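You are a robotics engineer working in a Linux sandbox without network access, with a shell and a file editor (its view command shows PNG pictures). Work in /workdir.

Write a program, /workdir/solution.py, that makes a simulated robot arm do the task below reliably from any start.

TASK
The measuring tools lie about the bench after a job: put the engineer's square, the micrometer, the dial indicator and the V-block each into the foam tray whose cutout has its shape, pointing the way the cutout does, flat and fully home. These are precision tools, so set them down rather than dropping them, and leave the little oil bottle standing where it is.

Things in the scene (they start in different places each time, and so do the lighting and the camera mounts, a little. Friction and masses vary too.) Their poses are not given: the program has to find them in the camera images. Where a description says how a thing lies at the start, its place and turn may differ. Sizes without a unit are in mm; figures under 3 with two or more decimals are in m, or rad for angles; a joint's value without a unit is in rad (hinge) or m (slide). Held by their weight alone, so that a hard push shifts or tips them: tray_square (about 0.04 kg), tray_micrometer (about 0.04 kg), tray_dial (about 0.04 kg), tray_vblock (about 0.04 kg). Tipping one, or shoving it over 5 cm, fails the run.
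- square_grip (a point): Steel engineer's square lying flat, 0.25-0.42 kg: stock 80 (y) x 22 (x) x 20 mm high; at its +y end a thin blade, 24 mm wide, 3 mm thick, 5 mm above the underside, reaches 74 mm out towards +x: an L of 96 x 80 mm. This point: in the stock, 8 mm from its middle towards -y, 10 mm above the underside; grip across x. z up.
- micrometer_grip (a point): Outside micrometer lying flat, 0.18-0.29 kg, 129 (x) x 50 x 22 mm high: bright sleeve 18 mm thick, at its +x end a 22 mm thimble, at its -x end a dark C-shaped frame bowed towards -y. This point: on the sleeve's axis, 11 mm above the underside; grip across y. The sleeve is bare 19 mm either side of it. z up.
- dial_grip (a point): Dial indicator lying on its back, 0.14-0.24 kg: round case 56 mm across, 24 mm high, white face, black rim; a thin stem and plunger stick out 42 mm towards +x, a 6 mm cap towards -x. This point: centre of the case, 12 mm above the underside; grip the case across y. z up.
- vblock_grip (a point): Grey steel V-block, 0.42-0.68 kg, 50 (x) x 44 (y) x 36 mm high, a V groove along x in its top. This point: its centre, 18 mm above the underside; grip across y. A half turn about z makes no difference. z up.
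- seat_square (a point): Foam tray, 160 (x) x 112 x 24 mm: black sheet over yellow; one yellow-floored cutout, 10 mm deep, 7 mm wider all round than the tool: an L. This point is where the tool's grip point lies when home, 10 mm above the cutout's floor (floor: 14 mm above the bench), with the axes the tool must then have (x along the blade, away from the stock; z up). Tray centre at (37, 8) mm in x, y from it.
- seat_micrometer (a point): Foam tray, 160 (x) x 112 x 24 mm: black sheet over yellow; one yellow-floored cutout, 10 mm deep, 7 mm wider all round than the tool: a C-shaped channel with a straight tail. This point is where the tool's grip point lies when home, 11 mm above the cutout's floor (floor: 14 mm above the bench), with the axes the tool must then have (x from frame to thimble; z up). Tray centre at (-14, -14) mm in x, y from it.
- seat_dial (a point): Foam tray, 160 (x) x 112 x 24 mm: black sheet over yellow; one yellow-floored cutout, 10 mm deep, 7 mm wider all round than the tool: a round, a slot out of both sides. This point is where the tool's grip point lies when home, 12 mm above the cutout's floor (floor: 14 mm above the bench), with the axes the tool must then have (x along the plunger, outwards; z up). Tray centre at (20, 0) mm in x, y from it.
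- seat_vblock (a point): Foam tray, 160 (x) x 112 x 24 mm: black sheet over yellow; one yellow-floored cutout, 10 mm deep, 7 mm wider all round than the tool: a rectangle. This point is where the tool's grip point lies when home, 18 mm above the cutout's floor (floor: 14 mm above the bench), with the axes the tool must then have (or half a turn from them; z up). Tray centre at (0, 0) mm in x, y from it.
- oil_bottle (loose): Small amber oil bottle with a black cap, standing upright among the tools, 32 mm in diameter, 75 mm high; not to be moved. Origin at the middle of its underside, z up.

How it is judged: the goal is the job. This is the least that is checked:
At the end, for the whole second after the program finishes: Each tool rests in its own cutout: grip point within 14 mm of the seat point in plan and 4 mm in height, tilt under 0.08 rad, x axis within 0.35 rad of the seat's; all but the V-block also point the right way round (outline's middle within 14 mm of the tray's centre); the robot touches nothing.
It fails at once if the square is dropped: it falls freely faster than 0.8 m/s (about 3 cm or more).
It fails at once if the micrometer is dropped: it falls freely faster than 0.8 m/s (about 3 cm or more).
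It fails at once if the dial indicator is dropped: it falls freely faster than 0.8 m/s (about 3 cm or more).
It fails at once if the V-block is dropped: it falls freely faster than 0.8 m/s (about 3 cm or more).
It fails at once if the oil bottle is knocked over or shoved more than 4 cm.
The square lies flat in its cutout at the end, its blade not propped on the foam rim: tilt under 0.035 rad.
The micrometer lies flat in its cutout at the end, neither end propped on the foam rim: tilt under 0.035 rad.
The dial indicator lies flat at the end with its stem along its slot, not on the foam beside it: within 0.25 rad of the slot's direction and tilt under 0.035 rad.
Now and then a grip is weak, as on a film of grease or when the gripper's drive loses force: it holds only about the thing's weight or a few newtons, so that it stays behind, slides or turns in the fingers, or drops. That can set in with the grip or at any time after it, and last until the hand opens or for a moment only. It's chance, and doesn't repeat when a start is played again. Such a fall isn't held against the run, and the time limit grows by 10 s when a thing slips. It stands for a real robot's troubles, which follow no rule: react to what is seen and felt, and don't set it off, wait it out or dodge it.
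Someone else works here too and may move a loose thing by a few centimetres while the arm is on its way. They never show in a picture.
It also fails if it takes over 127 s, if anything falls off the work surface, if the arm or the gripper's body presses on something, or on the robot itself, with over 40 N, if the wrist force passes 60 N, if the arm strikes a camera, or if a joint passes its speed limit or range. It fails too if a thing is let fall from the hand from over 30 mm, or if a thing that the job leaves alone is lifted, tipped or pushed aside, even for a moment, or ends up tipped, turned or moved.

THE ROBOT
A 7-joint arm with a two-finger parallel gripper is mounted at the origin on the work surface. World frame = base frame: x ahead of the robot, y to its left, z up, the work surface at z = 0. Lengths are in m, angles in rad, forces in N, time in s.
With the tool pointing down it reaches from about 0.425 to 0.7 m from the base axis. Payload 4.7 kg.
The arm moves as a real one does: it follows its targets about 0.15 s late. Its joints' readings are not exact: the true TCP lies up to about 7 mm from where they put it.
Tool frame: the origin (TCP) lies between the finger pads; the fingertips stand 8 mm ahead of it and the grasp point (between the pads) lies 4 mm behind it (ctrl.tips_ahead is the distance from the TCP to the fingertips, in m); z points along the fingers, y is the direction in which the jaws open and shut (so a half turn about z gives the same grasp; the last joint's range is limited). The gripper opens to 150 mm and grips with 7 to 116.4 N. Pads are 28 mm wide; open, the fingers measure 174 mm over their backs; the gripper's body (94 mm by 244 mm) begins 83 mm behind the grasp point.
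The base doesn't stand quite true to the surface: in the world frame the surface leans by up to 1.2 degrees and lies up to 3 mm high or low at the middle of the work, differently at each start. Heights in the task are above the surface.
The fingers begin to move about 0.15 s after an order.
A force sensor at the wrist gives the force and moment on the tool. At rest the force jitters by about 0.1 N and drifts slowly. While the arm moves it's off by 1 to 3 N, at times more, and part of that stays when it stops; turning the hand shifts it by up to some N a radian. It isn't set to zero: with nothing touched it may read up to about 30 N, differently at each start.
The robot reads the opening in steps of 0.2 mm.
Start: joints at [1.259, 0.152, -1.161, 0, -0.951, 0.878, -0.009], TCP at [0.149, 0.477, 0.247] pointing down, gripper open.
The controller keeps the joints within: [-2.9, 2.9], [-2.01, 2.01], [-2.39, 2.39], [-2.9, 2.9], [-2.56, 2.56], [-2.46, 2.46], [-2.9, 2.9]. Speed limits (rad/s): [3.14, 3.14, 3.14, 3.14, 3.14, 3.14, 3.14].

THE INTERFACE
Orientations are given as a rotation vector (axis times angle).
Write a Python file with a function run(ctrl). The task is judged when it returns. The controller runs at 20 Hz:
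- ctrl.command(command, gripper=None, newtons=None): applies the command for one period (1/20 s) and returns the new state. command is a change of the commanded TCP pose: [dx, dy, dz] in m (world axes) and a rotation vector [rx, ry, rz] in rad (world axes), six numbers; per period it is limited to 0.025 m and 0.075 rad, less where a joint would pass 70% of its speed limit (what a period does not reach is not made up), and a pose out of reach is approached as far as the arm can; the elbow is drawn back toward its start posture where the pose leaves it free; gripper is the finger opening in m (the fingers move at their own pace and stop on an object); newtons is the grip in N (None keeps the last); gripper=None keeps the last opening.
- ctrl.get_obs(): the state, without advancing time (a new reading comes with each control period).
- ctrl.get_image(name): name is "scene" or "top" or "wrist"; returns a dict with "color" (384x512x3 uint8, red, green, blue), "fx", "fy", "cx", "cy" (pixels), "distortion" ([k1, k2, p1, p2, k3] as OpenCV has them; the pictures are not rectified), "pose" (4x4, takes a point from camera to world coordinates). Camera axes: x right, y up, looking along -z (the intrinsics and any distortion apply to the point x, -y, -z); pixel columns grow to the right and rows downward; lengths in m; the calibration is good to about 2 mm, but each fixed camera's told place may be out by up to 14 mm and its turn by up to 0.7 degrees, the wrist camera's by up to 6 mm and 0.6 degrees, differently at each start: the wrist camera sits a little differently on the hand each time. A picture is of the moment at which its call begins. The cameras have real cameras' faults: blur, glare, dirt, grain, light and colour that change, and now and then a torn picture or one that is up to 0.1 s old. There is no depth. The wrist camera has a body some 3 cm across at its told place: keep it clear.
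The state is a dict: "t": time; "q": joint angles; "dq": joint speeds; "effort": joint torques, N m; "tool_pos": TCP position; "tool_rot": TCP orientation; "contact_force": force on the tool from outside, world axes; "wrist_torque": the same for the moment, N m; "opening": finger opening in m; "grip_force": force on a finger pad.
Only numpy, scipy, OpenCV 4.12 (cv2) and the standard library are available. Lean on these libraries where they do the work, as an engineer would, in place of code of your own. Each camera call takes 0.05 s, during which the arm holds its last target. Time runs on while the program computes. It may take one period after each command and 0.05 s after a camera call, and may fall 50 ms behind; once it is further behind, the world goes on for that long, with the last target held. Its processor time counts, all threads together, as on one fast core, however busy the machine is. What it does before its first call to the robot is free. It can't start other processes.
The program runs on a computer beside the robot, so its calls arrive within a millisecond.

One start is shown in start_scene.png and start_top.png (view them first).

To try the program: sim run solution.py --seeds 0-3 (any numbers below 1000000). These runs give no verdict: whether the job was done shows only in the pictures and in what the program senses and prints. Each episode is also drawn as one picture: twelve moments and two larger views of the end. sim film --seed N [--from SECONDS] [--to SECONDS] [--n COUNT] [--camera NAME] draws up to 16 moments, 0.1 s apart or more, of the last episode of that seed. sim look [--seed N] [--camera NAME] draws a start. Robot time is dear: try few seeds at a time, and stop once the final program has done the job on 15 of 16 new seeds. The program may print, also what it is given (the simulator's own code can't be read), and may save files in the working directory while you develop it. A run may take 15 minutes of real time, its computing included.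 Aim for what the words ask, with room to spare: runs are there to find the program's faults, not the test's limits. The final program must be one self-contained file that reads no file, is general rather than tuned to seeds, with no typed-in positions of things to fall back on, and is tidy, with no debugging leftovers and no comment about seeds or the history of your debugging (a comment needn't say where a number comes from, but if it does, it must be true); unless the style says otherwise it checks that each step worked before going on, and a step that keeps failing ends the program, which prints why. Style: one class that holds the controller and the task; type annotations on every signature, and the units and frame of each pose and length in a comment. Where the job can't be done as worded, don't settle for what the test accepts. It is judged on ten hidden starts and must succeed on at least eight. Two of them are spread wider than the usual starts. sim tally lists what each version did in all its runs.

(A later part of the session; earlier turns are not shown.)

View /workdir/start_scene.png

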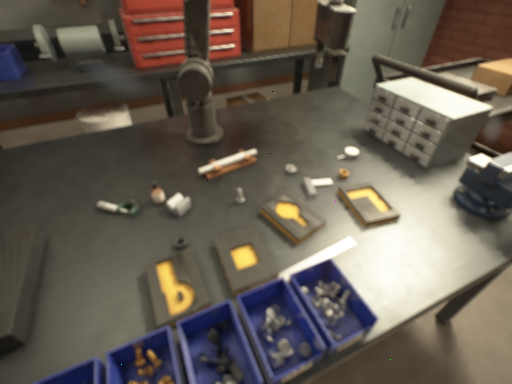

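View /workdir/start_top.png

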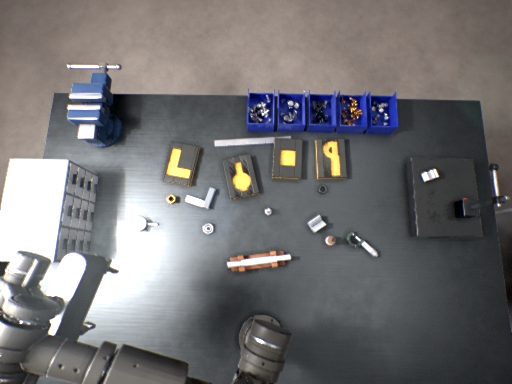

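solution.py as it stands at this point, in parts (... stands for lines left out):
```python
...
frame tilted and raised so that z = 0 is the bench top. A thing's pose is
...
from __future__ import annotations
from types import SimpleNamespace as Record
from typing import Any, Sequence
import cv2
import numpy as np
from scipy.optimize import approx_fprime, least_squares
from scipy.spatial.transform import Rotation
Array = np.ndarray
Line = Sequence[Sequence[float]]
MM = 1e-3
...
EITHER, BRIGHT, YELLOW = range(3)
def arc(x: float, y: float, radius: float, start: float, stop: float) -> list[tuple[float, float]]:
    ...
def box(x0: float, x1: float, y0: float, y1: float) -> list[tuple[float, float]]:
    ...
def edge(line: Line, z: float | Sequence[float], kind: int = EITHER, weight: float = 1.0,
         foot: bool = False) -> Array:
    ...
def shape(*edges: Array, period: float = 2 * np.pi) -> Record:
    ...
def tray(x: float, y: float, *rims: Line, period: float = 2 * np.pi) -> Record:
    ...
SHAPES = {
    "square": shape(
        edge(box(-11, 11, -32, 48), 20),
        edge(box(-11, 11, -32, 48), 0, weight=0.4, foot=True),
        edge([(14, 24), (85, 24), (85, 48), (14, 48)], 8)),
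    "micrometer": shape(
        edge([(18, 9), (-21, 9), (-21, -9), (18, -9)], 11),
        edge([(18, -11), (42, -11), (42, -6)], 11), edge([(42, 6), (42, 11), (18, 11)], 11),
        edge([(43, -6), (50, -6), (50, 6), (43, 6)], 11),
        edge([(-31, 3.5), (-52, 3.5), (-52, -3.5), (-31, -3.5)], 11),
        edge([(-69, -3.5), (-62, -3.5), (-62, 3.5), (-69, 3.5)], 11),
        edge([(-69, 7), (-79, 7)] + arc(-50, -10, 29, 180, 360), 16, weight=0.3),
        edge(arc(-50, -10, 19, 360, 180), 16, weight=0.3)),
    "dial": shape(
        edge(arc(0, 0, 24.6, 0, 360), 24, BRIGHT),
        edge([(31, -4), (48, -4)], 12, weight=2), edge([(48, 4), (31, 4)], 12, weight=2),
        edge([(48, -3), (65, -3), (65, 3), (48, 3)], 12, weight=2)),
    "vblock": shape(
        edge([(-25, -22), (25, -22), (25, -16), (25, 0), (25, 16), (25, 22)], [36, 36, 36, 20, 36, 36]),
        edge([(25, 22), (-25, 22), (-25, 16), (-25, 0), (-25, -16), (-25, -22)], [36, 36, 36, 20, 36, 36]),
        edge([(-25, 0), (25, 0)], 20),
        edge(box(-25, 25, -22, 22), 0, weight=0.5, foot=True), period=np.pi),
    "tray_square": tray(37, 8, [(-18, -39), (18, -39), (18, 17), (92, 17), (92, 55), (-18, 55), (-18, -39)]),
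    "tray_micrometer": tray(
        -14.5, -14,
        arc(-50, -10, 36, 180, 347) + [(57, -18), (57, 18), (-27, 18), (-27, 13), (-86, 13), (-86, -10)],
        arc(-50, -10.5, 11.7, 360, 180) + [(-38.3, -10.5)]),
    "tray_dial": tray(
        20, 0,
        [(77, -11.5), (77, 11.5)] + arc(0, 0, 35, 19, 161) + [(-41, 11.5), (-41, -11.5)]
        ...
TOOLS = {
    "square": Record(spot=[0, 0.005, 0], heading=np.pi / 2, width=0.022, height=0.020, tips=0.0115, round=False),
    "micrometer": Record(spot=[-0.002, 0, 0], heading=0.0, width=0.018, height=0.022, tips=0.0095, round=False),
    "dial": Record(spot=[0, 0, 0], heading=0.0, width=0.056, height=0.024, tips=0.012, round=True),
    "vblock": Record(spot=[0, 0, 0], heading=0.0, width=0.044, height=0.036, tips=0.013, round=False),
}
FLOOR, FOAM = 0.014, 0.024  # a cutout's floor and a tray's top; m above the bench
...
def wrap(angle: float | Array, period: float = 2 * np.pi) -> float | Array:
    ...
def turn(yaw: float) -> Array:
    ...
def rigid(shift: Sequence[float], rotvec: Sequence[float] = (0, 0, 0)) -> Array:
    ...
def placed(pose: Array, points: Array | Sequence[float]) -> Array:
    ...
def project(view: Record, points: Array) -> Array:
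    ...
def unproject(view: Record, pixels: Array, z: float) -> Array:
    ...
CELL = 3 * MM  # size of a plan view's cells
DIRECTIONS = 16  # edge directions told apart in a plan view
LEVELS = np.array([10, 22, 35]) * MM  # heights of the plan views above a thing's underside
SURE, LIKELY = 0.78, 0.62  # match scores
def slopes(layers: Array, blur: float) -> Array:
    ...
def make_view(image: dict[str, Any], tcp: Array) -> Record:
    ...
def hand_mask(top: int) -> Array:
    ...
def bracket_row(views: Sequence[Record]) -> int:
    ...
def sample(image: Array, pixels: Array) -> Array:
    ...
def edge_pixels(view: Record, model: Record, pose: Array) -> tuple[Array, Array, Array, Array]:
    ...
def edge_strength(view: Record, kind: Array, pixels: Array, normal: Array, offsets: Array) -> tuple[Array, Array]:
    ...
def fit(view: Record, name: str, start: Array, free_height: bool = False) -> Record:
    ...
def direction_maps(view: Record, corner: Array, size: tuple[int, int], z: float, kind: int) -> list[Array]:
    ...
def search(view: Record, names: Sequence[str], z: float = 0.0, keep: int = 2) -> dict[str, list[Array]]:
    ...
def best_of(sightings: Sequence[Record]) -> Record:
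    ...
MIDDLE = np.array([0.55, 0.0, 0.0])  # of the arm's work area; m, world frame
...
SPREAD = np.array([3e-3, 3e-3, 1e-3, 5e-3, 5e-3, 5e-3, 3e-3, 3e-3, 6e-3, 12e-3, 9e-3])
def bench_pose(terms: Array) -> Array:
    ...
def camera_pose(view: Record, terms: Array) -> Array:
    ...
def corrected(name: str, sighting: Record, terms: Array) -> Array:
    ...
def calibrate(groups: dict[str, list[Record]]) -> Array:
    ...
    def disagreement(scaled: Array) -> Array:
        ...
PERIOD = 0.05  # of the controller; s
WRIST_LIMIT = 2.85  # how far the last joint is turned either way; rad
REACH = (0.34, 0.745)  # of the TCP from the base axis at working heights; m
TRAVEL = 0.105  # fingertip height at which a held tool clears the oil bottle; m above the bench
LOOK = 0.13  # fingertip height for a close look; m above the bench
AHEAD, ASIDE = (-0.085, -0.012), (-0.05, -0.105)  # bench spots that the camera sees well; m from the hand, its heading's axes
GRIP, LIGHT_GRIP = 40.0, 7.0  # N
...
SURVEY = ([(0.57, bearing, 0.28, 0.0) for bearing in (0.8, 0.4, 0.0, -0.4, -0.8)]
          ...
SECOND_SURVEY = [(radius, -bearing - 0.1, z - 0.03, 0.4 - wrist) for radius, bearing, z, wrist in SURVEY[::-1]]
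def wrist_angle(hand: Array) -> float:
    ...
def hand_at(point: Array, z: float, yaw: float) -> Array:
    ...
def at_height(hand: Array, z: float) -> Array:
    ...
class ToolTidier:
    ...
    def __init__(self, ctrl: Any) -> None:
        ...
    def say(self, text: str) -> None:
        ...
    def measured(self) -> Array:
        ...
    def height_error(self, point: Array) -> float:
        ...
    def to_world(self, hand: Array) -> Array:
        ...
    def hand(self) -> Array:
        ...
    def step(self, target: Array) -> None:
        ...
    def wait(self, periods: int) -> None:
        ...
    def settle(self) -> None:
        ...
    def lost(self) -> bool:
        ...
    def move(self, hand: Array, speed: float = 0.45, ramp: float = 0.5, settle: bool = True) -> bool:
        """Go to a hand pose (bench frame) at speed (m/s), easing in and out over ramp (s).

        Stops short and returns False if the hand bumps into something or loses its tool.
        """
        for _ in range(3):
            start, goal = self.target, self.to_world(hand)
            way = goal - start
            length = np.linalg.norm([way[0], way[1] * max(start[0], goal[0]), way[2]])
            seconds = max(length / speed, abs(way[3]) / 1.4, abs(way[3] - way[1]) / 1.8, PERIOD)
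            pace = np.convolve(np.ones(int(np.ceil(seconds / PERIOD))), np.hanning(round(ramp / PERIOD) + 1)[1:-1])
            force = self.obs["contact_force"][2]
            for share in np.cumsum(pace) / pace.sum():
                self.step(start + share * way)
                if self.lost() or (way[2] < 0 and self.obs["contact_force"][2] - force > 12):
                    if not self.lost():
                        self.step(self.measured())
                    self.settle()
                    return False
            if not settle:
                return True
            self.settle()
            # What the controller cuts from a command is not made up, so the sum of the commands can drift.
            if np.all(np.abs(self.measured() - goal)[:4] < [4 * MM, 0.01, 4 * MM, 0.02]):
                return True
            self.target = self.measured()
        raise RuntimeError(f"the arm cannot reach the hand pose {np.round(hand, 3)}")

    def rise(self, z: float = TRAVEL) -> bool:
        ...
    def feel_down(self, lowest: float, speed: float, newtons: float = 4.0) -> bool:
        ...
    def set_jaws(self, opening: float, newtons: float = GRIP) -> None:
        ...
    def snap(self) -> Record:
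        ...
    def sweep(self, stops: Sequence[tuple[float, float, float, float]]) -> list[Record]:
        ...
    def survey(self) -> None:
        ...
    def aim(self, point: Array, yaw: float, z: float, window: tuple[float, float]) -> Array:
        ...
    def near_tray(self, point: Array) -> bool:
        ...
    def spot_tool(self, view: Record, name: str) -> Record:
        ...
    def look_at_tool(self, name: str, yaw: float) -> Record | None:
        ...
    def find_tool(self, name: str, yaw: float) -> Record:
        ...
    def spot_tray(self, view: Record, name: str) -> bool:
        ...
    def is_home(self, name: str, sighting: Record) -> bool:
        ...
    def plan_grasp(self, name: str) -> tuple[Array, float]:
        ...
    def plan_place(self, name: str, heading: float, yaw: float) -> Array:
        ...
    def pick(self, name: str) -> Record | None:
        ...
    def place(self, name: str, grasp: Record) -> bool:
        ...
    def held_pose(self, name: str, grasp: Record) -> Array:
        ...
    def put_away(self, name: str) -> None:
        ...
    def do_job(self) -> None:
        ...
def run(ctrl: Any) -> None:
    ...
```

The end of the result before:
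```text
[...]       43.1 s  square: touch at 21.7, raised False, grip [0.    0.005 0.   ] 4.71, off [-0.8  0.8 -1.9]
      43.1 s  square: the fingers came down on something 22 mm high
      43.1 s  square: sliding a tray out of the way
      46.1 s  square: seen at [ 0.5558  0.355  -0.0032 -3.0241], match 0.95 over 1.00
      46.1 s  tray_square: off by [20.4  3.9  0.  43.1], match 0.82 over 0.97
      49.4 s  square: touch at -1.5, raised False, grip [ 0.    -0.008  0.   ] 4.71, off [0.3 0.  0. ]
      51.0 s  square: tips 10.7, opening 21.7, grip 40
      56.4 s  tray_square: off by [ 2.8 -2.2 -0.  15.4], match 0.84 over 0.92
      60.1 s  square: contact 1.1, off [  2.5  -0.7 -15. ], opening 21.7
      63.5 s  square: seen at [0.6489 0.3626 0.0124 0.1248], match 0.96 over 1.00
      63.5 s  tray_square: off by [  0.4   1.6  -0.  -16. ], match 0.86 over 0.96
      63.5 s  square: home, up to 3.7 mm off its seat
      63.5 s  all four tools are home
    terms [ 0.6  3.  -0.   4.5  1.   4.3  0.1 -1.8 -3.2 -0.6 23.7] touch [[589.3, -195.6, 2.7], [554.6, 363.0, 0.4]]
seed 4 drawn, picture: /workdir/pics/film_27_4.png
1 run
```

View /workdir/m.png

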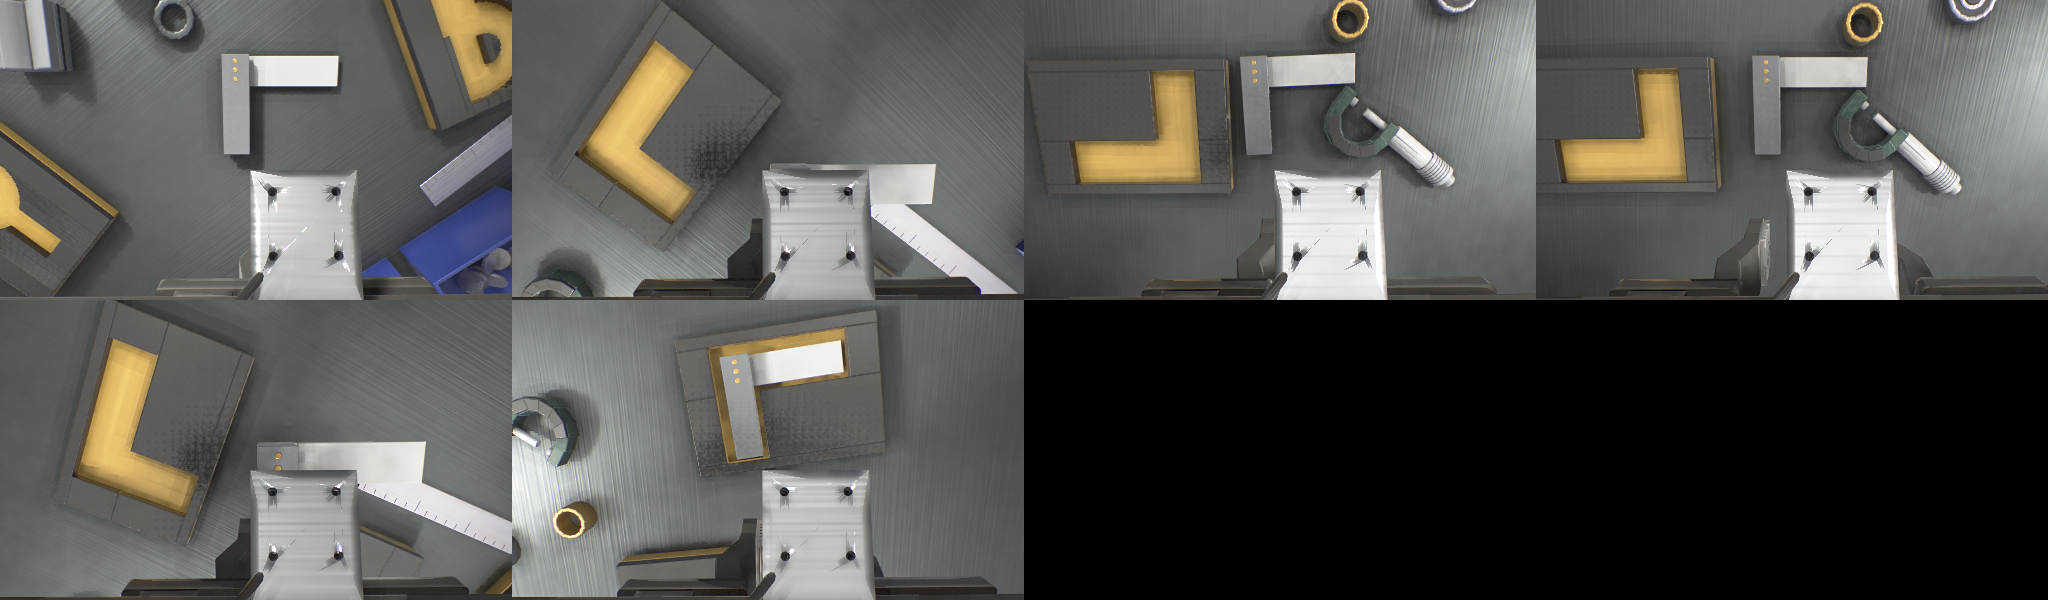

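```bash
cd /workdir; python3 - <<'E'
s=open('work.py').read()
def rep(a,b):
    global s
    assert s.count(a)==1,(a,s.count(a)); s=s.replace(a,b)
rep("180, 360), 20,","180, 360), 18,");rep("360, 180), 20","360, 180), 18")
rep("-0.012 < s.pose[2]","-0.02 < s.pose[2]");rep("abs(ground - FOAM) < 2.5 * MM","abs(ground - FOAM) < 4 * MM")
rep("self.settle() or length < 0.02 and attempt == 0:","self.settle() or (length < 0.02 and attempt == 0):")
rep('''                # What the controller cuts from a command is not made up, so the sum of the commands can drift.
''','''                # What the controller cuts from a long move is not made up, so the sum of the commands can drift.
''')
open('work.py','w').write(s)
E
python3 t5.py; grep -v '#DEV' work.py > solution.py; awk 'length>120{print FILENAME":"FNR": "length}' solution.py; sed -n '/the arm and the task/,$p' solution.py
```

```bash
cd /workdir; sim run solution.py --seeds 100-105
```

```text
('dial', 0) [ 0.4 -2.2 -0.9  1.7 -3.2 -0.2]
('dial', 0.014) [-0.8  1.3  2.7  0.  -1.   0.2]
('micrometer', 0) [-5.7 -1.1 -0.4  1.6  0.6 -6.6 -3.5]
('micrometer', 0.014) [ 2.1 -0.5  1.8 -0.   2.   1.6]
solution.py:115: 121
solution.py:484: 122
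solution.py:761: 124
# ---------------------------------------------------------------- the arm and the task

PERIOD = 0.05  # of the controller; s
WRIST_LIMIT = 2.85  # how far the last joint is turned either way; rad
REACH = (0.34, 0.74)  # of the TCP from the base axis at working heights; m
ROOM = np.array([0.70, 0.45])  # |x|, |y| beyond which the hand goes only as far as its work lies; m, bench frame
TRAVEL = 0.105  # fingertip height at which a held tool clears the oil bottle; m, bench frame
LOOK, OVERLOOK = 0.13, 0.23  # fingertip heights for a close look and a wide one; m, bench frame
# Spots on the bench that the camera sees well, past the hand's bracket and beside it; m from the
# hand along its heading and to the left of that.
AHEAD, ASIDE = (-0.085, -0.012), (-0.05, -0.105)
PLAY = 0.005  # between each open pad and the tool; m
FINGER = (0.028, 0.012)  # a finger's width and thickness; m
GRIP, LIGHT_GRIP = 40.0, 7.0  # N
# Survey stops: radius (m), bearing (rad), fingertip height (m) in the bench frame, and the last joint (rad).
SURVEY = ([(0.57, bearing, 0.28, 0.0) for bearing in (0.8, 0.4, 0.0, -0.4, -0.8)]
          + [(0.44, bearing, 0.27, -0.9) for bearing in (-1.0, -0.65, -0.3, 0.05, 0.4, 0.75)])
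SECOND_SURVEY = [(radius + 0.03, -bearing, z - 0.02, -wrist) for radius, bearing, z, wrist in SURVEY[5:] + SURVEY[:5]]


def hand_at(point: Array, z: float, yaw: float) -> Array:
    """The hand pose (bench frame) over point at the height z (m), as near to yaw (rad) as the last joint allows."""
    neutral = np.arctan2(point[1], point[0]) + np.pi
    return np.array([point[0], point[1], z, neutral - np.clip(wrap(neutral - yaw), -WRIST_LIMIT, WRIST_LIMIT)])


def at_height(pose: Array, z: float) -> Array:
    """The same pose (bench frame) at the height z (m)."""
    return np.array([pose[0], pose[1], z, pose[3]])


def aim(point: Array, yaw: float, z: float, window: tuple[float, float]) -> Array:
    """A hand pose at the height z (m), with its yaw near yaw (rad), that has point in the window; bench frame."""
    options = []
    for heading in yaw + np.arange(-21, 22) * 0.15:
        hand = hand_at(point - turn(heading) @ [*window, 0], z, heading)
        radius, farthest = np.hypot(*hand[:2]), REACH[1] - 0.5 * max(z - LOOK, 0)
        excess = max(REACH[0] - radius, radius - farthest, *(np.abs(hand[:2]) - np.maximum(ROOM, np.abs(point[:2]))), 0)
        options.append((abs(hand[3] - yaw) + 20 * abs(wrap(hand[3] - heading)) + 300 * excess, hand))
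    return min(options, key=lambda option: option[0])[1]


class ToolTidier:
    """Holds the controller and does the job."""

    def __init__(self, ctrl: Any) -> None:
        self.ctrl = ctrl
        self.obs = ctrl.get_obs()
        self.terms = np.zeros(len(SPREAD))  # the calibration; see SPREAD
        self.clear = hand_mask(150)
        self.touches: list[Array] = []  # [x, y, z] at which the fingertips met the bench top; m, bench frame
        self.poses: dict[str, Array] = {}  # of the tools and trays as last known; bench frame
        self.to_do = set(TOOLS)
        self.bedded: set[str] = set()  # the tools that were felt to reach their cutout's floor
        self.opening, self.newtons = 0.0, GRIP  # the gripper's orders; m, N
        self.grasp: Record | None = None  # of the tool in the hand; see plan_grasp
        self.wait(10)
        self.target = self.measured()  # the commanded TCP pose, as measured() gives it

    def say(self, text: str) -> None:
        """Print a line of progress."""
        print(f"{self.ctrl.get_obs()['t']:6.1f} s  {text}")

    # ------------------------------------------------------------ motion

    def measured(self) -> Array:
        """The TCP's pose in the world frame: [radius, bearing, z, yaw, lean about x, lean about y]; m, rad."""
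        x, y, z = self.obs["tool_pos"]
        axes = Rotation.from_rotvec(self.obs["tool_rot"]).as_matrix()
        bearing = np.arctan2(y, x)
        expected = bearing + np.pi - self.obs["q"][6]
        yaw = expected + wrap(np.arctan2(axes[1, 0], axes[0, 0]) - expected)
        return np.array([np.hypot(x, y), bearing, z, yaw, axes[1, 2], -axes[0, 2]])

    def distance_to(self, pose: Array) -> float:
        """How far (m) the TCP is from a pose as measured() gives it; a turn counts as at the end of a tool."""
        return float(np.linalg.norm((self.measured() - pose)[:4] * [1, pose[0], 1, 0.1]))

    def height_error(self, point: Array) -> float:
        """How far (m) above z = 0 the fingertips will meet the bench at point (m, bench frame), by the touches so far."""
        if not self.touches:
            return 0.0
        spots = np.array([touch[:2] for touch in self.touches] + [point[:2]]) - MIDDLE[:2]
        covariance = (5 * MM) ** 2 + 0.008 ** 2 * spots @ spots.T + (0.7 * MM) ** 2 * np.eye(len(spots))
        return covariance[-1, :-1] @ np.linalg.solve(covariance[:-1, :-1], [touch[2] for touch in self.touches])

    def to_world(self, hand: Array) -> Array:
        """A hand pose (bench frame) as a TCP pose square to the bench, as measured() gives it (world frame)."""
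        height = hand[2] + self.height_error(hand) + self.ctrl.tips_ahead
        x, y, z, _ = bench_pose(self.terms) @ [hand[0], hand[1], height, 1]
        return np.array([np.hypot(x, y), np.arctan2(y, x), z, hand[3], self.terms[9], self.terms[10]])

    def to_bench(self, tcp: Array) -> Array:
        """The inverse of to_world."""
        radius, bearing, z, yaw = tcp[:4]
        point = np.linalg.solve(bench_pose(self.terms), [radius * np.cos(bearing), radius * np.sin(bearing), z, 1])
        return np.array([*point[:2], point[2] - self.ctrl.tips_ahead - self.height_error(point), yaw])

    def hand(self) -> Array:
        """The measured hand pose, bench frame."""
        return self.to_bench(self.measured())

    def step(self, target: Array) -> None:
        """Command a TCP pose (world frame, as measured() gives it) for one period."""
        poses = (self.target, target)
        before, after = (np.array([p[0] * np.cos(p[1]), p[0] * np.sin(p[1]), p[2]]) for p in poses)
        old, new = (Rotation.from_rotvec([p[4], p[5], 0]) * Rotation.from_rotvec([0, 0, p[3]]) for p in poses)
        self.obs = self.ctrl.command(np.r_[after - before, (new * old.inv()).as_rotvec()], self.opening, self.newtons)
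        self.target = target

    def wait(self, periods: int) -> None:
        """Hold the commanded pose."""
        for _ in range(periods):
            self.obs = self.ctrl.command(np.zeros(6), self.opening, self.newtons)

    def settle(self) -> bool:
        """Wait until the arm is still at its commanded pose; False if it does not get there."""
        still = 0
        for _ in range(24):
            before = self.measured()
            self.wait(1)
            still = still + 1 if self.distance_to(before) < 0.5 * MM else 0
            if still >= 2 and self.distance_to(self.target) < 3 * MM:
                return True
        return False

    def lost(self) -> bool:
        """Whether the tool that should be in the hand has left it."""
        return (self.grasp is not None and self.obs["grip_force"] < 1
                and self.obs["opening"] < self.grasp.width - 4 * MM)

    def move(self, hand: Array, speed: float = 0.45, ramp: float = 0.5, settle: bool = True) -> bool:
        """Go to a hand pose (bench frame) at speed (m/s), easing in and out over ramp (s).

        Stops short and returns False if the hand comes down on something or loses its tool.
        """
        for attempt in range(4):
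            start = self.target
            way = self.to_world(hand) - start
            length = np.linalg.norm([way[0], way[1] * (start[0] + max(way[0], 0)), way[2]])
            seconds = max(length / speed, abs(way[3]) / 1.4, abs(way[3] - way[1]) / 1.8, PERIOD)
            pace = np.convolve(np.ones(int(np.ceil(seconds / PERIOD))), np.hanning(round(ramp / PERIOD) + 1)[1:-1])
            force = self.obs["contact_force"][2]
            for share in np.cumsum(pace) / pace.sum():
                self.step(start + share * way)
                if way[2] < -0.01 and self.obs["contact_force"][2] - force > 12:
                    self.back_off()
                    return False
                if self.lost():
                    self.wait(8)
                    if self.lost():
                        return False
                    break
            else:
                if not settle or self.settle() or (length < 0.02 and attempt == 0):
                    return not self.lost()
                # What the controller cuts from a long move is not made up, so the sum of the commands can drift.
                self.target = self.measured()
        raise RuntimeError(f"the arm cannot reach the hand pose {np.round(hand, 3)}")

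    def back_off(self) -> None:
        """Stop pressing down: command a little more than the present height."""
        self.step(np.r_[self.target[:2], self.measured()[2] + 0.8 * MM, self.target[3:]])
        self.wait(2)

    def lift_off(self, z: float) -> None:
        """Raise the fingertips from what they touch to the height z (m, bench frame).

        Joint friction keeps them pressed down until the command is several mm higher.
        """
        goal, start = at_height(self.to_bench(self.target), z), self.measured()[2]
        while self.measured()[2] < start + 0.3 * MM and self.target[2] < start + 0.01:
            self.step(self.target + [0, 0, 0.75 * MM, 0, 0, 0])
        self.move(goal, 0.015 if self.to_world(goal)[2] > self.target[2] else 0.2, 0.1)
        self.wait(2)

    def creep_up(self) -> bool:
        """Start upwards slowly, for the joints break loose one by one and a quick start swings the hand sideways."""
        hand = self.to_bench(self.target)
        return self.move(at_height(hand, hand[2] + 0.01), 0.02, 0.1, settle=False)

    def rise(self) -> bool:
        """Go straight up to the travelling height."""
        hand = self.to_bench(self.target)
        if hand[2] > TRAVEL - 0.01:
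            return True
        return self.move(at_height(hand, TRAVEL), 0.18 if self.grasp else 0.3, 0.5, settle=False)

    def feel_down(self, lowest: float, speed: float, newtons: float = 4.0) -> bool:
        """Lower the hand at speed (m/s) until something pushes back, but not below lowest (m, bench frame)."""
        forces = [self.obs["contact_force"][2]]
        while self.hand()[2] > lowest and not self.lost():
            self.step(self.target - [0, 0, speed * PERIOD, 0, 0, 0])
            forces.append(self.obs["contact_force"][2])
            if forces[-1] - np.median(forces[-16:]) > newtons or forces[-1] - forces[0] > newtons + 6:
                self.back_off()
                return True
        return False

    def set_jaws(self, opening: float, newtons: float = GRIP) -> None:
        """Order an opening (m) and wait until the fingers stop."""
        self.opening, self.newtons = opening, newtons
        self.wait(4)
        for _ in range(20):
            before = self.obs["opening"]
            self.wait(1)
            if abs(self.obs["opening"] - before) < 0.3 * MM:
                return

    # ------------------------------------------------------------ looking

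    def snap(self) -> Record:
        """A wrist view: the median of three pictures, which rids it of a torn or stale one."""
        images = [self.ctrl.get_image("wrist") for _ in range(3)]
        a, b, c = (image["color"] for image in images)
        color = np.maximum(np.minimum(a, b), np.minimum(np.maximum(a, b), c))
        self.obs = self.ctrl.get_obs()
        view = make_view({**images[1], "color": color}, self.obs["tool_pos"])
        view.pose, view.clear = camera_pose(view, self.terms), self.clear
        return view

    def view_from(self, stop: tuple[float, float, float, float]) -> Record:
        """The view from a survey stop."""
        radius, bearing, z, wrist = stop
        self.move(np.array([radius * np.cos(bearing), radius * np.sin(bearing), z, bearing + np.pi - wrist]), ramp=0.4)
        return self.snap()

    def view_of(self, name: str, pose: Array, yaw: float, z: float, window: tuple[float, float]) -> Record:
        """A view of a thing at pose (bench frame); see aim for the rest."""
        self.move(aim(placed(pose, SHAPES[name].middle), yaw, z, window), *((0.3, 0.6) if self.grasp else ()))
        return self.snap()

    def survey(self) -> None:
        """Find all the tools and trays, and calibrate the camera and the bench on them."""
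        best: dict[str, Record] = {}

        def below(merit: float) -> list[str]:
            return [name for name in SHAPES if name not in best or best[name].merit < merit]

        def study(view: Record) -> None:
            for name, starts in search(view, below(SURE)).items():
                sightings = [fit(view, name, start) for start in starts]
                best[name] = best_of(sightings + [best.get(name, sightings[0])])

        views = [self.view_from(stop) for stop in SURVEY]
        self.clear = hand_mask(bracket_row(views))
        for view in views[1::2] + views[::2]:
            view.clear = self.clear
            study(view)
        for name in below(GOOD):
            if DOUBTFUL < best[name].merit < GOOD:
                views.append(self.view_of(name, best[name].pose, self.target[3], OVERLOOK, AHEAD))
                study(views[-1])
        for stop in SECOND_SURVEY:
            if below(GOOD):
                views.append(self.view_from(stop))
                study(views[-1])
        if below(DOUBTFUL):
            raise RuntimeError(f"cannot find {', '.join(below(DOUBTFUL))}")
        groups = {}
        for name, first in best.items():
            others = [fit(view, name, first.pose) for view in views if view is not first.view]
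            groups[name] = [first] + [s for s in others if s.score > max(0.6, first.score - 0.2) and s.seen > 0.6]
        self.terms = calibrate(groups)
        self.poses = {name: corrected(name, sighting, self.terms) for name, sighting in best.items()}
        # After standing for so long, the arm is where it is commanded to be.
        self.wait(8)
        self.target = self.measured()
        self.say("found " + ", ".join(f"{name} ({best[name].score:.2f})" for name in best))

    def outline(self, name: str) -> Array:
        """A thing's edge samples where it was last known to be; m, bench frame."""
        return placed(self.poses[name], SHAPES[name].point)

    def on_tray(self, name: str) -> bool:
        """Whether a tool rests on a tray, wholly or in part, rather than beside it."""
        pose = self.poses[name]
        points = self.outline(name)[::3] if pose[2] > 6 * MM else placed(pose, SHAPES[name].middle[None])
< truncated 49 characters >y_" + other), points) > 0 for other in TOOLS)

    def spot_tool(self, view: Record, name: str) -> Record:
        """The best sighting of a tool in a view, be it where it was or elsewhere, on the bench or on a tray."""
        best = fit(view, name, self.poses[name], free_height=True)
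        for z in (0.0, FLOOR, FOAM):
            if best.merit < SURE:
                sightings = [fit(view, name, start, free_height=True) for start in search(view, [name], z, 3)[name]]
                best = best_of([best] + [s for s in sightings if -0.02 < s.pose[2] < 0.05])
        return best

    def look_at_tool(self, name: str, yaw: float) -> Record | None:
        """A close sighting of a tool, with the hand's yaw near yaw (rad), following it if it has moved."""
        sightings = []
        for z, window in ((LOOK, AHEAD), (OVERLOOK, AHEAD), (OVERLOOK, ASIDE)):
            sightings.append(self.spot_tool(self.view_of(name, self.poses[name], yaw, z, window), name))
            if sightings[-1].merit > GOOD:
                break
        best = best_of(sightings)
        if best.merit > DOUBTFUL and (best is not sightings[0] or best.seen < 0.8):
            self.poses[name] = best.pose
            best = self.spot_tool(self.view_of(name, best.pose, yaw, LOOK, AHEAD), name)
        if best.merit < DOUBTFUL:
            return None
        self.poses[name] = best.pose
        for other in TOOLS:
            if depth_inside(self.outline("tray_" + other), self.outline(name)[::3]) > -0.02:
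                self.spot_tray(best.view, other)
        if not self.on_tray(name):
            self.poses[name] = fit(best.view, name, at_height(best.pose, 0.0)).pose
        return best

    def find_tool(self, name: str, yaw: float) -> Record:
        """A close sighting of a tool, searching the whole bench if it is not near where it was."""
        self.rise()
        sighting = self.look_at_tool(name, yaw)
        if sighting is None:
            self.say(f"{name}: not where it was, searching the bench")
            sightings = []
            for stop in SURVEY:
                sightings.append(self.spot_tool(self.view_from(stop), name))
                if sightings[-1].merit > SURE:
                    break
            self.poses[name] = best_of(sightings).pose
            sighting = self.look_at_tool(name, self.plan_grasp(name).hand[3])
        if sighting is None:
            raise RuntimeError(f"cannot find the {name} lying flat")
        return sighting

    def spot_tray(self, view: Record, name: str) -> bool:
        """Update the pose of a tool's tray from a view; False if it does not show there."""
        key = "tray_" + name
        best = fit(view, key, self.poses[key])
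        if best.merit < GOOD and best.seen > 0.5:
            sightings = [fit(view, key, start) for start in search(view, [key])[key]]
            best = best_of([best] + [s for s in sightings if np.linalg.norm((s.pose - self.poses[key])[:2]) < 0.08])
        if best.merit < DOUBTFUL or best.seen < 0.6:
            return False
        self.poses[key] = best.pose
        return True

    def is_home(self, name: str, sighting: Record, reseated: bool) -> bool:
        """Whether a tool lies wholly inside its cutout and down on its floor.

        A picture shows a slight tilt badly, so much more is asked of it if the floor was not felt.
        """
        model, seat, pose = SHAPES[name], self.poses["tray_" + name], sighting.pose.copy()
        pose[3] = seat[3] + wrap(pose[3] - seat[3], model.period)
        off = np.linalg.norm((placed(pose, model.point) - placed(seat, model.point))[:, :2], axis=1).max()
        if name in self.bedded:
            home = off < 6.5 * MM and pose[2] < FLOOR + 9 * MM
        else:
            home = off < (5 if reseated else 2.5) * MM and pose[2] < FLOOR + 4.5 * MM and sighting.merit > SURE
        if off < 0.04:
            self.say(f"{name}: {'home' if home else 'not home'}, up to {off / MM:.1f} mm off its seat")
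        return home

    def learn_jaw_offset(self, name: str, yaw: float) -> None:
        """Correct the camera's place across the jaws by how far a tool, set down at the hand yaw (rad), is off its seat."""
        off = (self.poses[name] - self.poses["tray_" + name])[:3] @ turn(yaw)
        self.terms[0] -= 0.5 * off[1]

    # ------------------------------------------------------------ handling

    def plan_grasp(self, name: str, blocked: Sequence[Record] = ()) -> Record:
        """The best grasp of a tool: one that suits the last joint at both ends and has room for the fingers.

        It is a grip (see there), with the hand pose (bench frame) to take it at, the opening (m) to come
        down with, the fingertips' height tips (m above the tool's underside), and cramped: the side of the
        hand (1 left, -1 right, 0 neither) whose finger has no room.
        """
        tool, pose, seat = TOOLS[name], self.poses[name], self.poses["tray_" + name]
        others = [self.outline(other) for other in (TOOLS if self.on_tray(name) else SHAPES) if other != name]
        options = []
        for way in tool.grips:
            for heading in (way.heading, way.heading + np.pi):
                hand = hand_at(placed(pose, way.spot), TRAVEL, pose[3] + heading)
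                # Where the last joint falls short, the jaws come down askew and turn the tool as they close.
                skew = wrap(hand[3] - pose[3] - heading)
                opening = way.width + 2 * PLAY + (0 if tool.round else 1.2 * FINGER[0] * abs(skew))
                grasp = Record(name=name, way=way, hand=hand, spot=way.spot, width=way.width, opening=opening,
                               heading=heading + skew * tool.round, tips=tool.tips)
                end = self.plan_place(grasp, hand[3])
                misfit = abs(wrap(end[3] - seat[3] - grasp.heading, SHAPES[name].period))
                backs = [placed(hand, [[x * FINGER[0], side * (opening / 2 + FINGER[1]), 0] for x in (-0.5, 0, 0.5)])
                         for side in (1, -1)]
                left, right = (max(0.0, *(depth_inside(other, back) + MM for other in others)) for back in backs)
                grasp.cramped = np.sign(left - right)
                cost = (way.cost + abs(hand[3] - self.target[3]) + abs(end[3] - hand[3]) + 30 * abs(skew)
                        + 1000 * misfit + 3000 * (left + right) + 7 * sum(way is other.way for other in blocked))
                options.append((cost, grasp))
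        return min(options, key=lambda option: option[0])[1]

    def plan_place(self, grasp: Record, yaw: float) -> Array:
        """The hand pose (bench frame) over the seat of a tool in this grasp, for a hand that comes from yaw (rad)."""
        options = []
        for flip in np.arange(0, 2 * np.pi - 1e-6, SHAPES[grasp.name].period):
            seat = self.poses["tray_" + grasp.name] + [0, 0, 0, flip]
            hand = hand_at(placed(seat, grasp.spot), TRAVEL, seat[3] + grasp.heading)
            options.append((abs(hand[3] - yaw) + 1000 * abs(wrap(hand[3] - seat[3] - grasp.heading)), hand))
        return min(options, key=lambda option: option[0])[1]

    def held_pose(self, grasp: Record) -> Array:
        """The pose (bench frame) of the tool in the hand, if it has not slipped."""
        hand = self.hand()
        yaw = hand[3] - grasp.heading
        return np.r_[hand[:3] - turn(yaw) @ grasp.spot - [0, 0, grasp.tips], yaw]

    def straddle(self, grasp: Record) -> bool:
        """Bring the open fingers down beside a tool, feel for what it lies on, and go to the gripping height."""
        name, tool, hand = grasp.name, TOOLS[grasp.name], grasp.hand
        raised = self.on_tray(name)
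        seen_at = self.poses[name][2]  # the underside's height; on a tray it is only good to several mm
        margin = 5 * MM if self.touches else 14 * MM  # how far off the bench's height may be
        top = tool.height + margin + (max(seen_at + 6 * MM, FOAM) if raised else 0)
        self.opening = grasp.opening
        self.move(at_height(hand, TRAVEL - 0.01), ramp=0.4, settle=False)
        if not (self.move(at_height(hand, top), 0.2, 0.5)
                and (self.feel_down(margin / 2, 0.02) or self.feel_down(-0.02, 0.011))):
            self.say(f"{name}: could not get the fingers down beside it")
            return False
        if self.hand()[2] < margin:
            self.touches.append(np.r_[hand[:2], self.hand()[2] + self.height_error(hand)])
        ground = self.hand()[2]
        if raised:
            # Err on the low side, so as not to close above it.
            underside = np.clip(seen_at - 4 * MM, max(min(ground, FOAM) - (FOAM - FLOOR), 0), FOAM - 2 * MM)
        else:
            underside = ground if ground < margin else 0.0
        if ground > underside + tool.height - 6 * MM:
            self.say(f"{name}: the fingers came down on something {ground / MM:.0f} mm high")
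            if grasp.cramped and not raised and abs(ground - FOAM) < 4 * MM:
                self.slide_tray(grasp)
            return False
        self.lift_off(max(underside + tool.tips, ground + MM))
        grasp.tips = self.hand()[2] - underside
        return True

    def slide_tray(self, grasp: Record) -> None:
        """Draw the tray on which a finger rests away from the tool, while the other finger stays where it is."""
        self.say(f"{grasp.name}: sliding a tray out of the way")
        hand, stroke = self.to_bench(self.target), 0.02  # m
        for share in np.linspace(0.1, 1, 10):
            self.opening = grasp.opening + share * stroke
            self.step(self.to_world(np.r_[placed(hand, [0, grasp.cramped * share * stroke / 2, -MM]), hand[3]]))
        self.wait(4)

    def take_hold(self, grasp: Record) -> bool:
        """Close the jaws and lift the tool a little; if the grip is wrong or weak, leave it where it lay."""
        start = self.hand()
        self.set_jaws(0.0)
        # A tool that is propped on a tray measures wider until it comes free.
        if not -3 * MM < self.obs["opening"] - grasp.width < (6 if self.on_tray(grasp.name) else 2) * MM:
            self.say(f"{grasp.name}: the jaws stopped at {self.obs['opening'] / MM:.0f} mm, so the grip is wrong")
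        else:
            self.grasp = grasp
            self.bedded.discard(grasp.name)
            if self.creep_up() and self.obs["grip_force"] > 0.6 * GRIP:
                return True
            self.say(f"{grasp.name}: the grip is weak")
            self.feel_down(start[2], 0.02)
            self.grasp = None
        self.set_jaws(grasp.opening)
        self.creep_up()
        return False

    def carry(self, grasp: Record) -> bool:
        """Take the held tool over its seat, looking at the tray on the way; False if it leaves the hand."""
        key = "tray_" + grasp.name
        if not self.rise():
            return False
        for z in (TRAVEL, 0.18):
            view = self.view_of(key, self.poses[key], self.plan_place(grasp, self.target[3])[3], z, ASIDE)
            if self.lost():
                return False
            held = project(view, placed(self.held_pose(grasp), SHAPES[grasp.name].point))
            hull = cv2.convexHull(np.rint(held).astype(np.int32))
            view.clear = cv2.polylines(cv2.fillConvexPoly(view.clear.copy(), hull, 0), [hull], True, 0, 24)
            if self.spot_tray(view, grasp.name):
                return self.move(self.plan_place(grasp, self.target[3]), 0.25, 0.5, settle=False)
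        self.say(f"{key}: does not show clearly, going by where it was last seen")
        return self.move(self.plan_place(grasp, self.target[3]), 0.25, 0.5, settle=False)

    def set_down(self, grasp: Record) -> bool:
        """Lower the held tool until the tray bears it, and let go; False if it leaves the hand before."""
        hand = self.plan_place(grasp, self.target[3])
        seated = max(FLOOR + grasp.tips, FOAM)  # the fingertips' height with the tool home; m, bench frame
        shifted = abs(self.obs["opening"] - grasp.width) > 2 * MM or self.obs["grip_force"] < 0.6 * GRIP
        if self.move(at_height(hand, seated + FOAM - FLOOR + 5 * MM), 0.04 if shifted else 0.15):
            if not self.feel_down(seated - 0.012, 0.014, 5.0) and not self.lost():
                raise RuntimeError(f"felt no tray under the {grasp.name}")
        if self.lost():
            return False
        if self.hand()[2] < seated + 4 * MM:
            self.bedded.add(grasp.name)
        else:
            self.say(f"{grasp.name}: touched down early, easing the grip to let it settle")
            self.set_jaws(0.0, LIGHT_GRIP)
            self.feel_down(seated, 0.014, 8.0)
        self.poses[grasp.name] = at_height(self.held_pose(grasp), FLOOR)
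        self.grasp = None
        self.set_jaws(max(self.obs["opening"], grasp.width) + 2 * PLAY)
        self.creep_up()
        return True

    def note_fall(self, grasp: Record) -> None:
        """Expect the tool under the hand, and have the tools checked again that it may have struck."""
        self.say(f"{grasp.name}: slipped from the fingers")
        self.poses[grasp.name] = at_height(self.held_pose(grasp), 0.0)
        self.grasp = None
        for other in TOOLS:
            if np.linalg.norm((self.poses[other] - self.poses[grasp.name])[:2]) < 0.13:
                self.to_do.add(other)

    def put_away(self, name: str) -> None:
        """Move a tool to its tray, and again if need be, until it is seen to be home."""
        blocked: list[Record] = []
        placings: list[float] = []  # the hand's yaw (rad) at each setting down
        yaw = self.plan_grasp(name).hand[3]
        for _ in range(7):
            if self.is_home(name, self.find_tool(name, yaw), len(placings) > 1):
                if len(placings) == 1:
                    self.learn_jaw_offset(name, placings[0])
                return
            grasp = self.plan_grasp(name, blocked)
            if not self.straddle(grasp):
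                blocked.append(grasp)
                self.creep_up()
            elif self.take_hold(grasp):
                blocked.clear()
                if self.carry(grasp) and self.set_down(grasp):
                    placings.append(self.target[3])
                else:
                    self.note_fall(grasp)
            yaw = self.target[3]
        raise RuntimeError(f"the {name} is still not home after several tries")

    def do_job(self) -> None:
        """Put all the tools away, the nearest first; the last look leaves the hand clear of everything."""
        try:
            self.survey()
            while self.to_do:
                name = min(self.to_do, key=lambda tool: np.linalg.norm((self.poses[tool] - self.hand())[:2]))
                self.put_away(name)
                self.to_do.remove(name)
            self.say("all four tools are home")
        except RuntimeError as reason:
            self.say(f"stopping: {reason}")


def run(ctrl: Any) -> None:
    """Do the job with the robot behind ctrl."""
    ToolTidier(ctrl).do_job()
```

```text
seed 100: ran (87.93 s, 1.18 s of it while the program computed)
  peaks (forces smoothed over 0.04 s; joint_speed as a share of its limit): {'wrist_N': 12.05, 'joint_speed': 0.57}
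  printed:
      18.4 s  found square (0.95), micrometer (0.87), dial (0.95), vblock (0.95), tray_square (0.84), tray_micrometer (0.90), tray_dial (0.88), tray_vblock (0.88)
      36.2 s  square: home, up to 1.6 mm off its seat
      53.7 s  micrometer: home, up to 0.8 mm off its seat
      70.5 s  vblock: home, up to 1.3 mm off its seat
      86.6 s  dial: home, up to 1.1 mm off its seat
      86.6 s  all four tools are home
seed 101: ran (88.89 s, 0.59 s of it while the program computed)
  peaks (forces smoothed over 0.04 s; joint_speed as a share of its limit): {'wrist_N': 11.53, 'joint_speed': 0.57}
  printed:
      17.3 s  found square (0.95), micrometer (0.84), dial (0.95), vblock (0.87), tray_square (0.85), tray_micrometer (0.90), tray_dial (0.91), tray_vblock (0.86)
      36.6 s  vblock: home, up to 0.9 mm off its seat
      55.6 s  dial: home, up to 2.1 mm off its seat
      71.5 s  micrometer: home, up to 2.9 mm off its seat
      87.6 s  square: home, up to 1.5 mm off its seat
      87.6 s  all four tools are home
seed 102: ran (133.77 s, 4.07 s of it while the program computed)
  peaks (forces smoothed over 0.04 s; joint_speed as a share of its limit): {'wrist_N': 19.91, 'joint_speed': 0.57}; upsets: ['square was moved 26 mm at 56.3 s']
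  printed:
      44.5 s  found square (0.83), micrometer (0.87), dial (0.93), vblock (0.90), tray_square (0.62), tray_micrometer (0.64), tray_dial (0.79), tray_vblock (0.70)
      62.6 s  micrometer: touched down early, easing the grip to let it settle
      66.4 s  micrometer: not home, up to 1.3 mm off its seat
      80.1 s  micrometer: home, up to 4.1 mm off its seat
      97.6 s  vblock: home, up to 0.7 mm off its seat
     113.3 s  dial: home, up to 2.4 mm off its seat
     132.5 s  square: home, up to 1.7 mm off its seat
     132.5 s  all four tools are home
seed 103: ran (89.93 s, 1.12 s of it while the program computed)
  peaks (forces smoothed over 0.04 s; joint_speed as a share of its limit): {'wrist_N': 14.92, 'joint_speed': 0.57}; upsets: ['square was moved 18 mm at 27.7 s']
  printed:
      17.2 s  found square (0.95), micrometer (0.87), dial (0.97), vblock (0.89), tray_square (0.81), tray_micrometer (0.90), tray_dial (0.83), tray_vblock (0.88)
      38.8 s  vblock: home, up to 2.3 mm off its seat
      54.4 s  dial: home, up to 2.8 mm off its seat
      71.4 s  square: home, up to 4.4 mm off its seat
      88.6 s  micrometer: home, up to 2.6 mm off its seat
      88.6 s  all four tools are home
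seed 104: ran (93.76 s, 0.86 s of it while the program computed)
  peaks (forces smoothed over 0.04 s; joint_speed as a share of its limit): {'wrist_N': 17.08, 'joint_speed': 0.57}
  printed:
      20.8 s  found square (0.91), micrometer (0.87), dial (0.95), vblock (0.92), tray_square (0.78), tray_micrometer (0.84), tray_dial (0.81), tray_vblock (0.84)
      40.6 s  vblock: home, up to 1.1 mm off its seat
      56.6 s  square: home, up to 1.4 mm off its seat
      73.7 s  micrometer: home, up to 1.0 mm off its seat
      92.5 s  dial: home, up to 2.3 mm off its seat
      92.5 s  all four tools are home
seed 105: ran (89.68 s, 0.73 s of it while the program computed)
  peaks (forces smoothed over 0.04 s; joint_speed as a share of its limit): {'wrist_N': 18.3, 'joint_speed': 0.57}; upsets: ['square was moved 29 mm at 55.4 s']
  printed:
      17.9 s  found square (0.92), micrometer (0.90), dial (0.97), vblock (0.89), tray_square (0.93), tray_micrometer (0.90), tray_dial (0.92), tray_vblock (0.90)
      37.4 s  micrometer: home, up to 1.5 mm off its seat
      54.8 s  vblock: home, up to 1.9 mm off its seat
      70.8 s  square: home, up to 1.1 mm off its seat
      88.4 s  dial: home, up to 0.9 mm off its seat
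      88.4 s  all four tools are home
seed 100 drawn, picture: /workdir/pics/film_33_100.png
seed 101 drawn, picture: /workdir/pics/film_33_101.png
seed 102 drawn, picture: /workdir/pics/film_33_102.png
seed 103 drawn, picture: /workdir/pics/film_33_103.png
seed 104 drawn, picture: /workdir/pics/film_33_104.png
seed 105 drawn, picture: /workdir/pics/film_33_105.png
6 run
```

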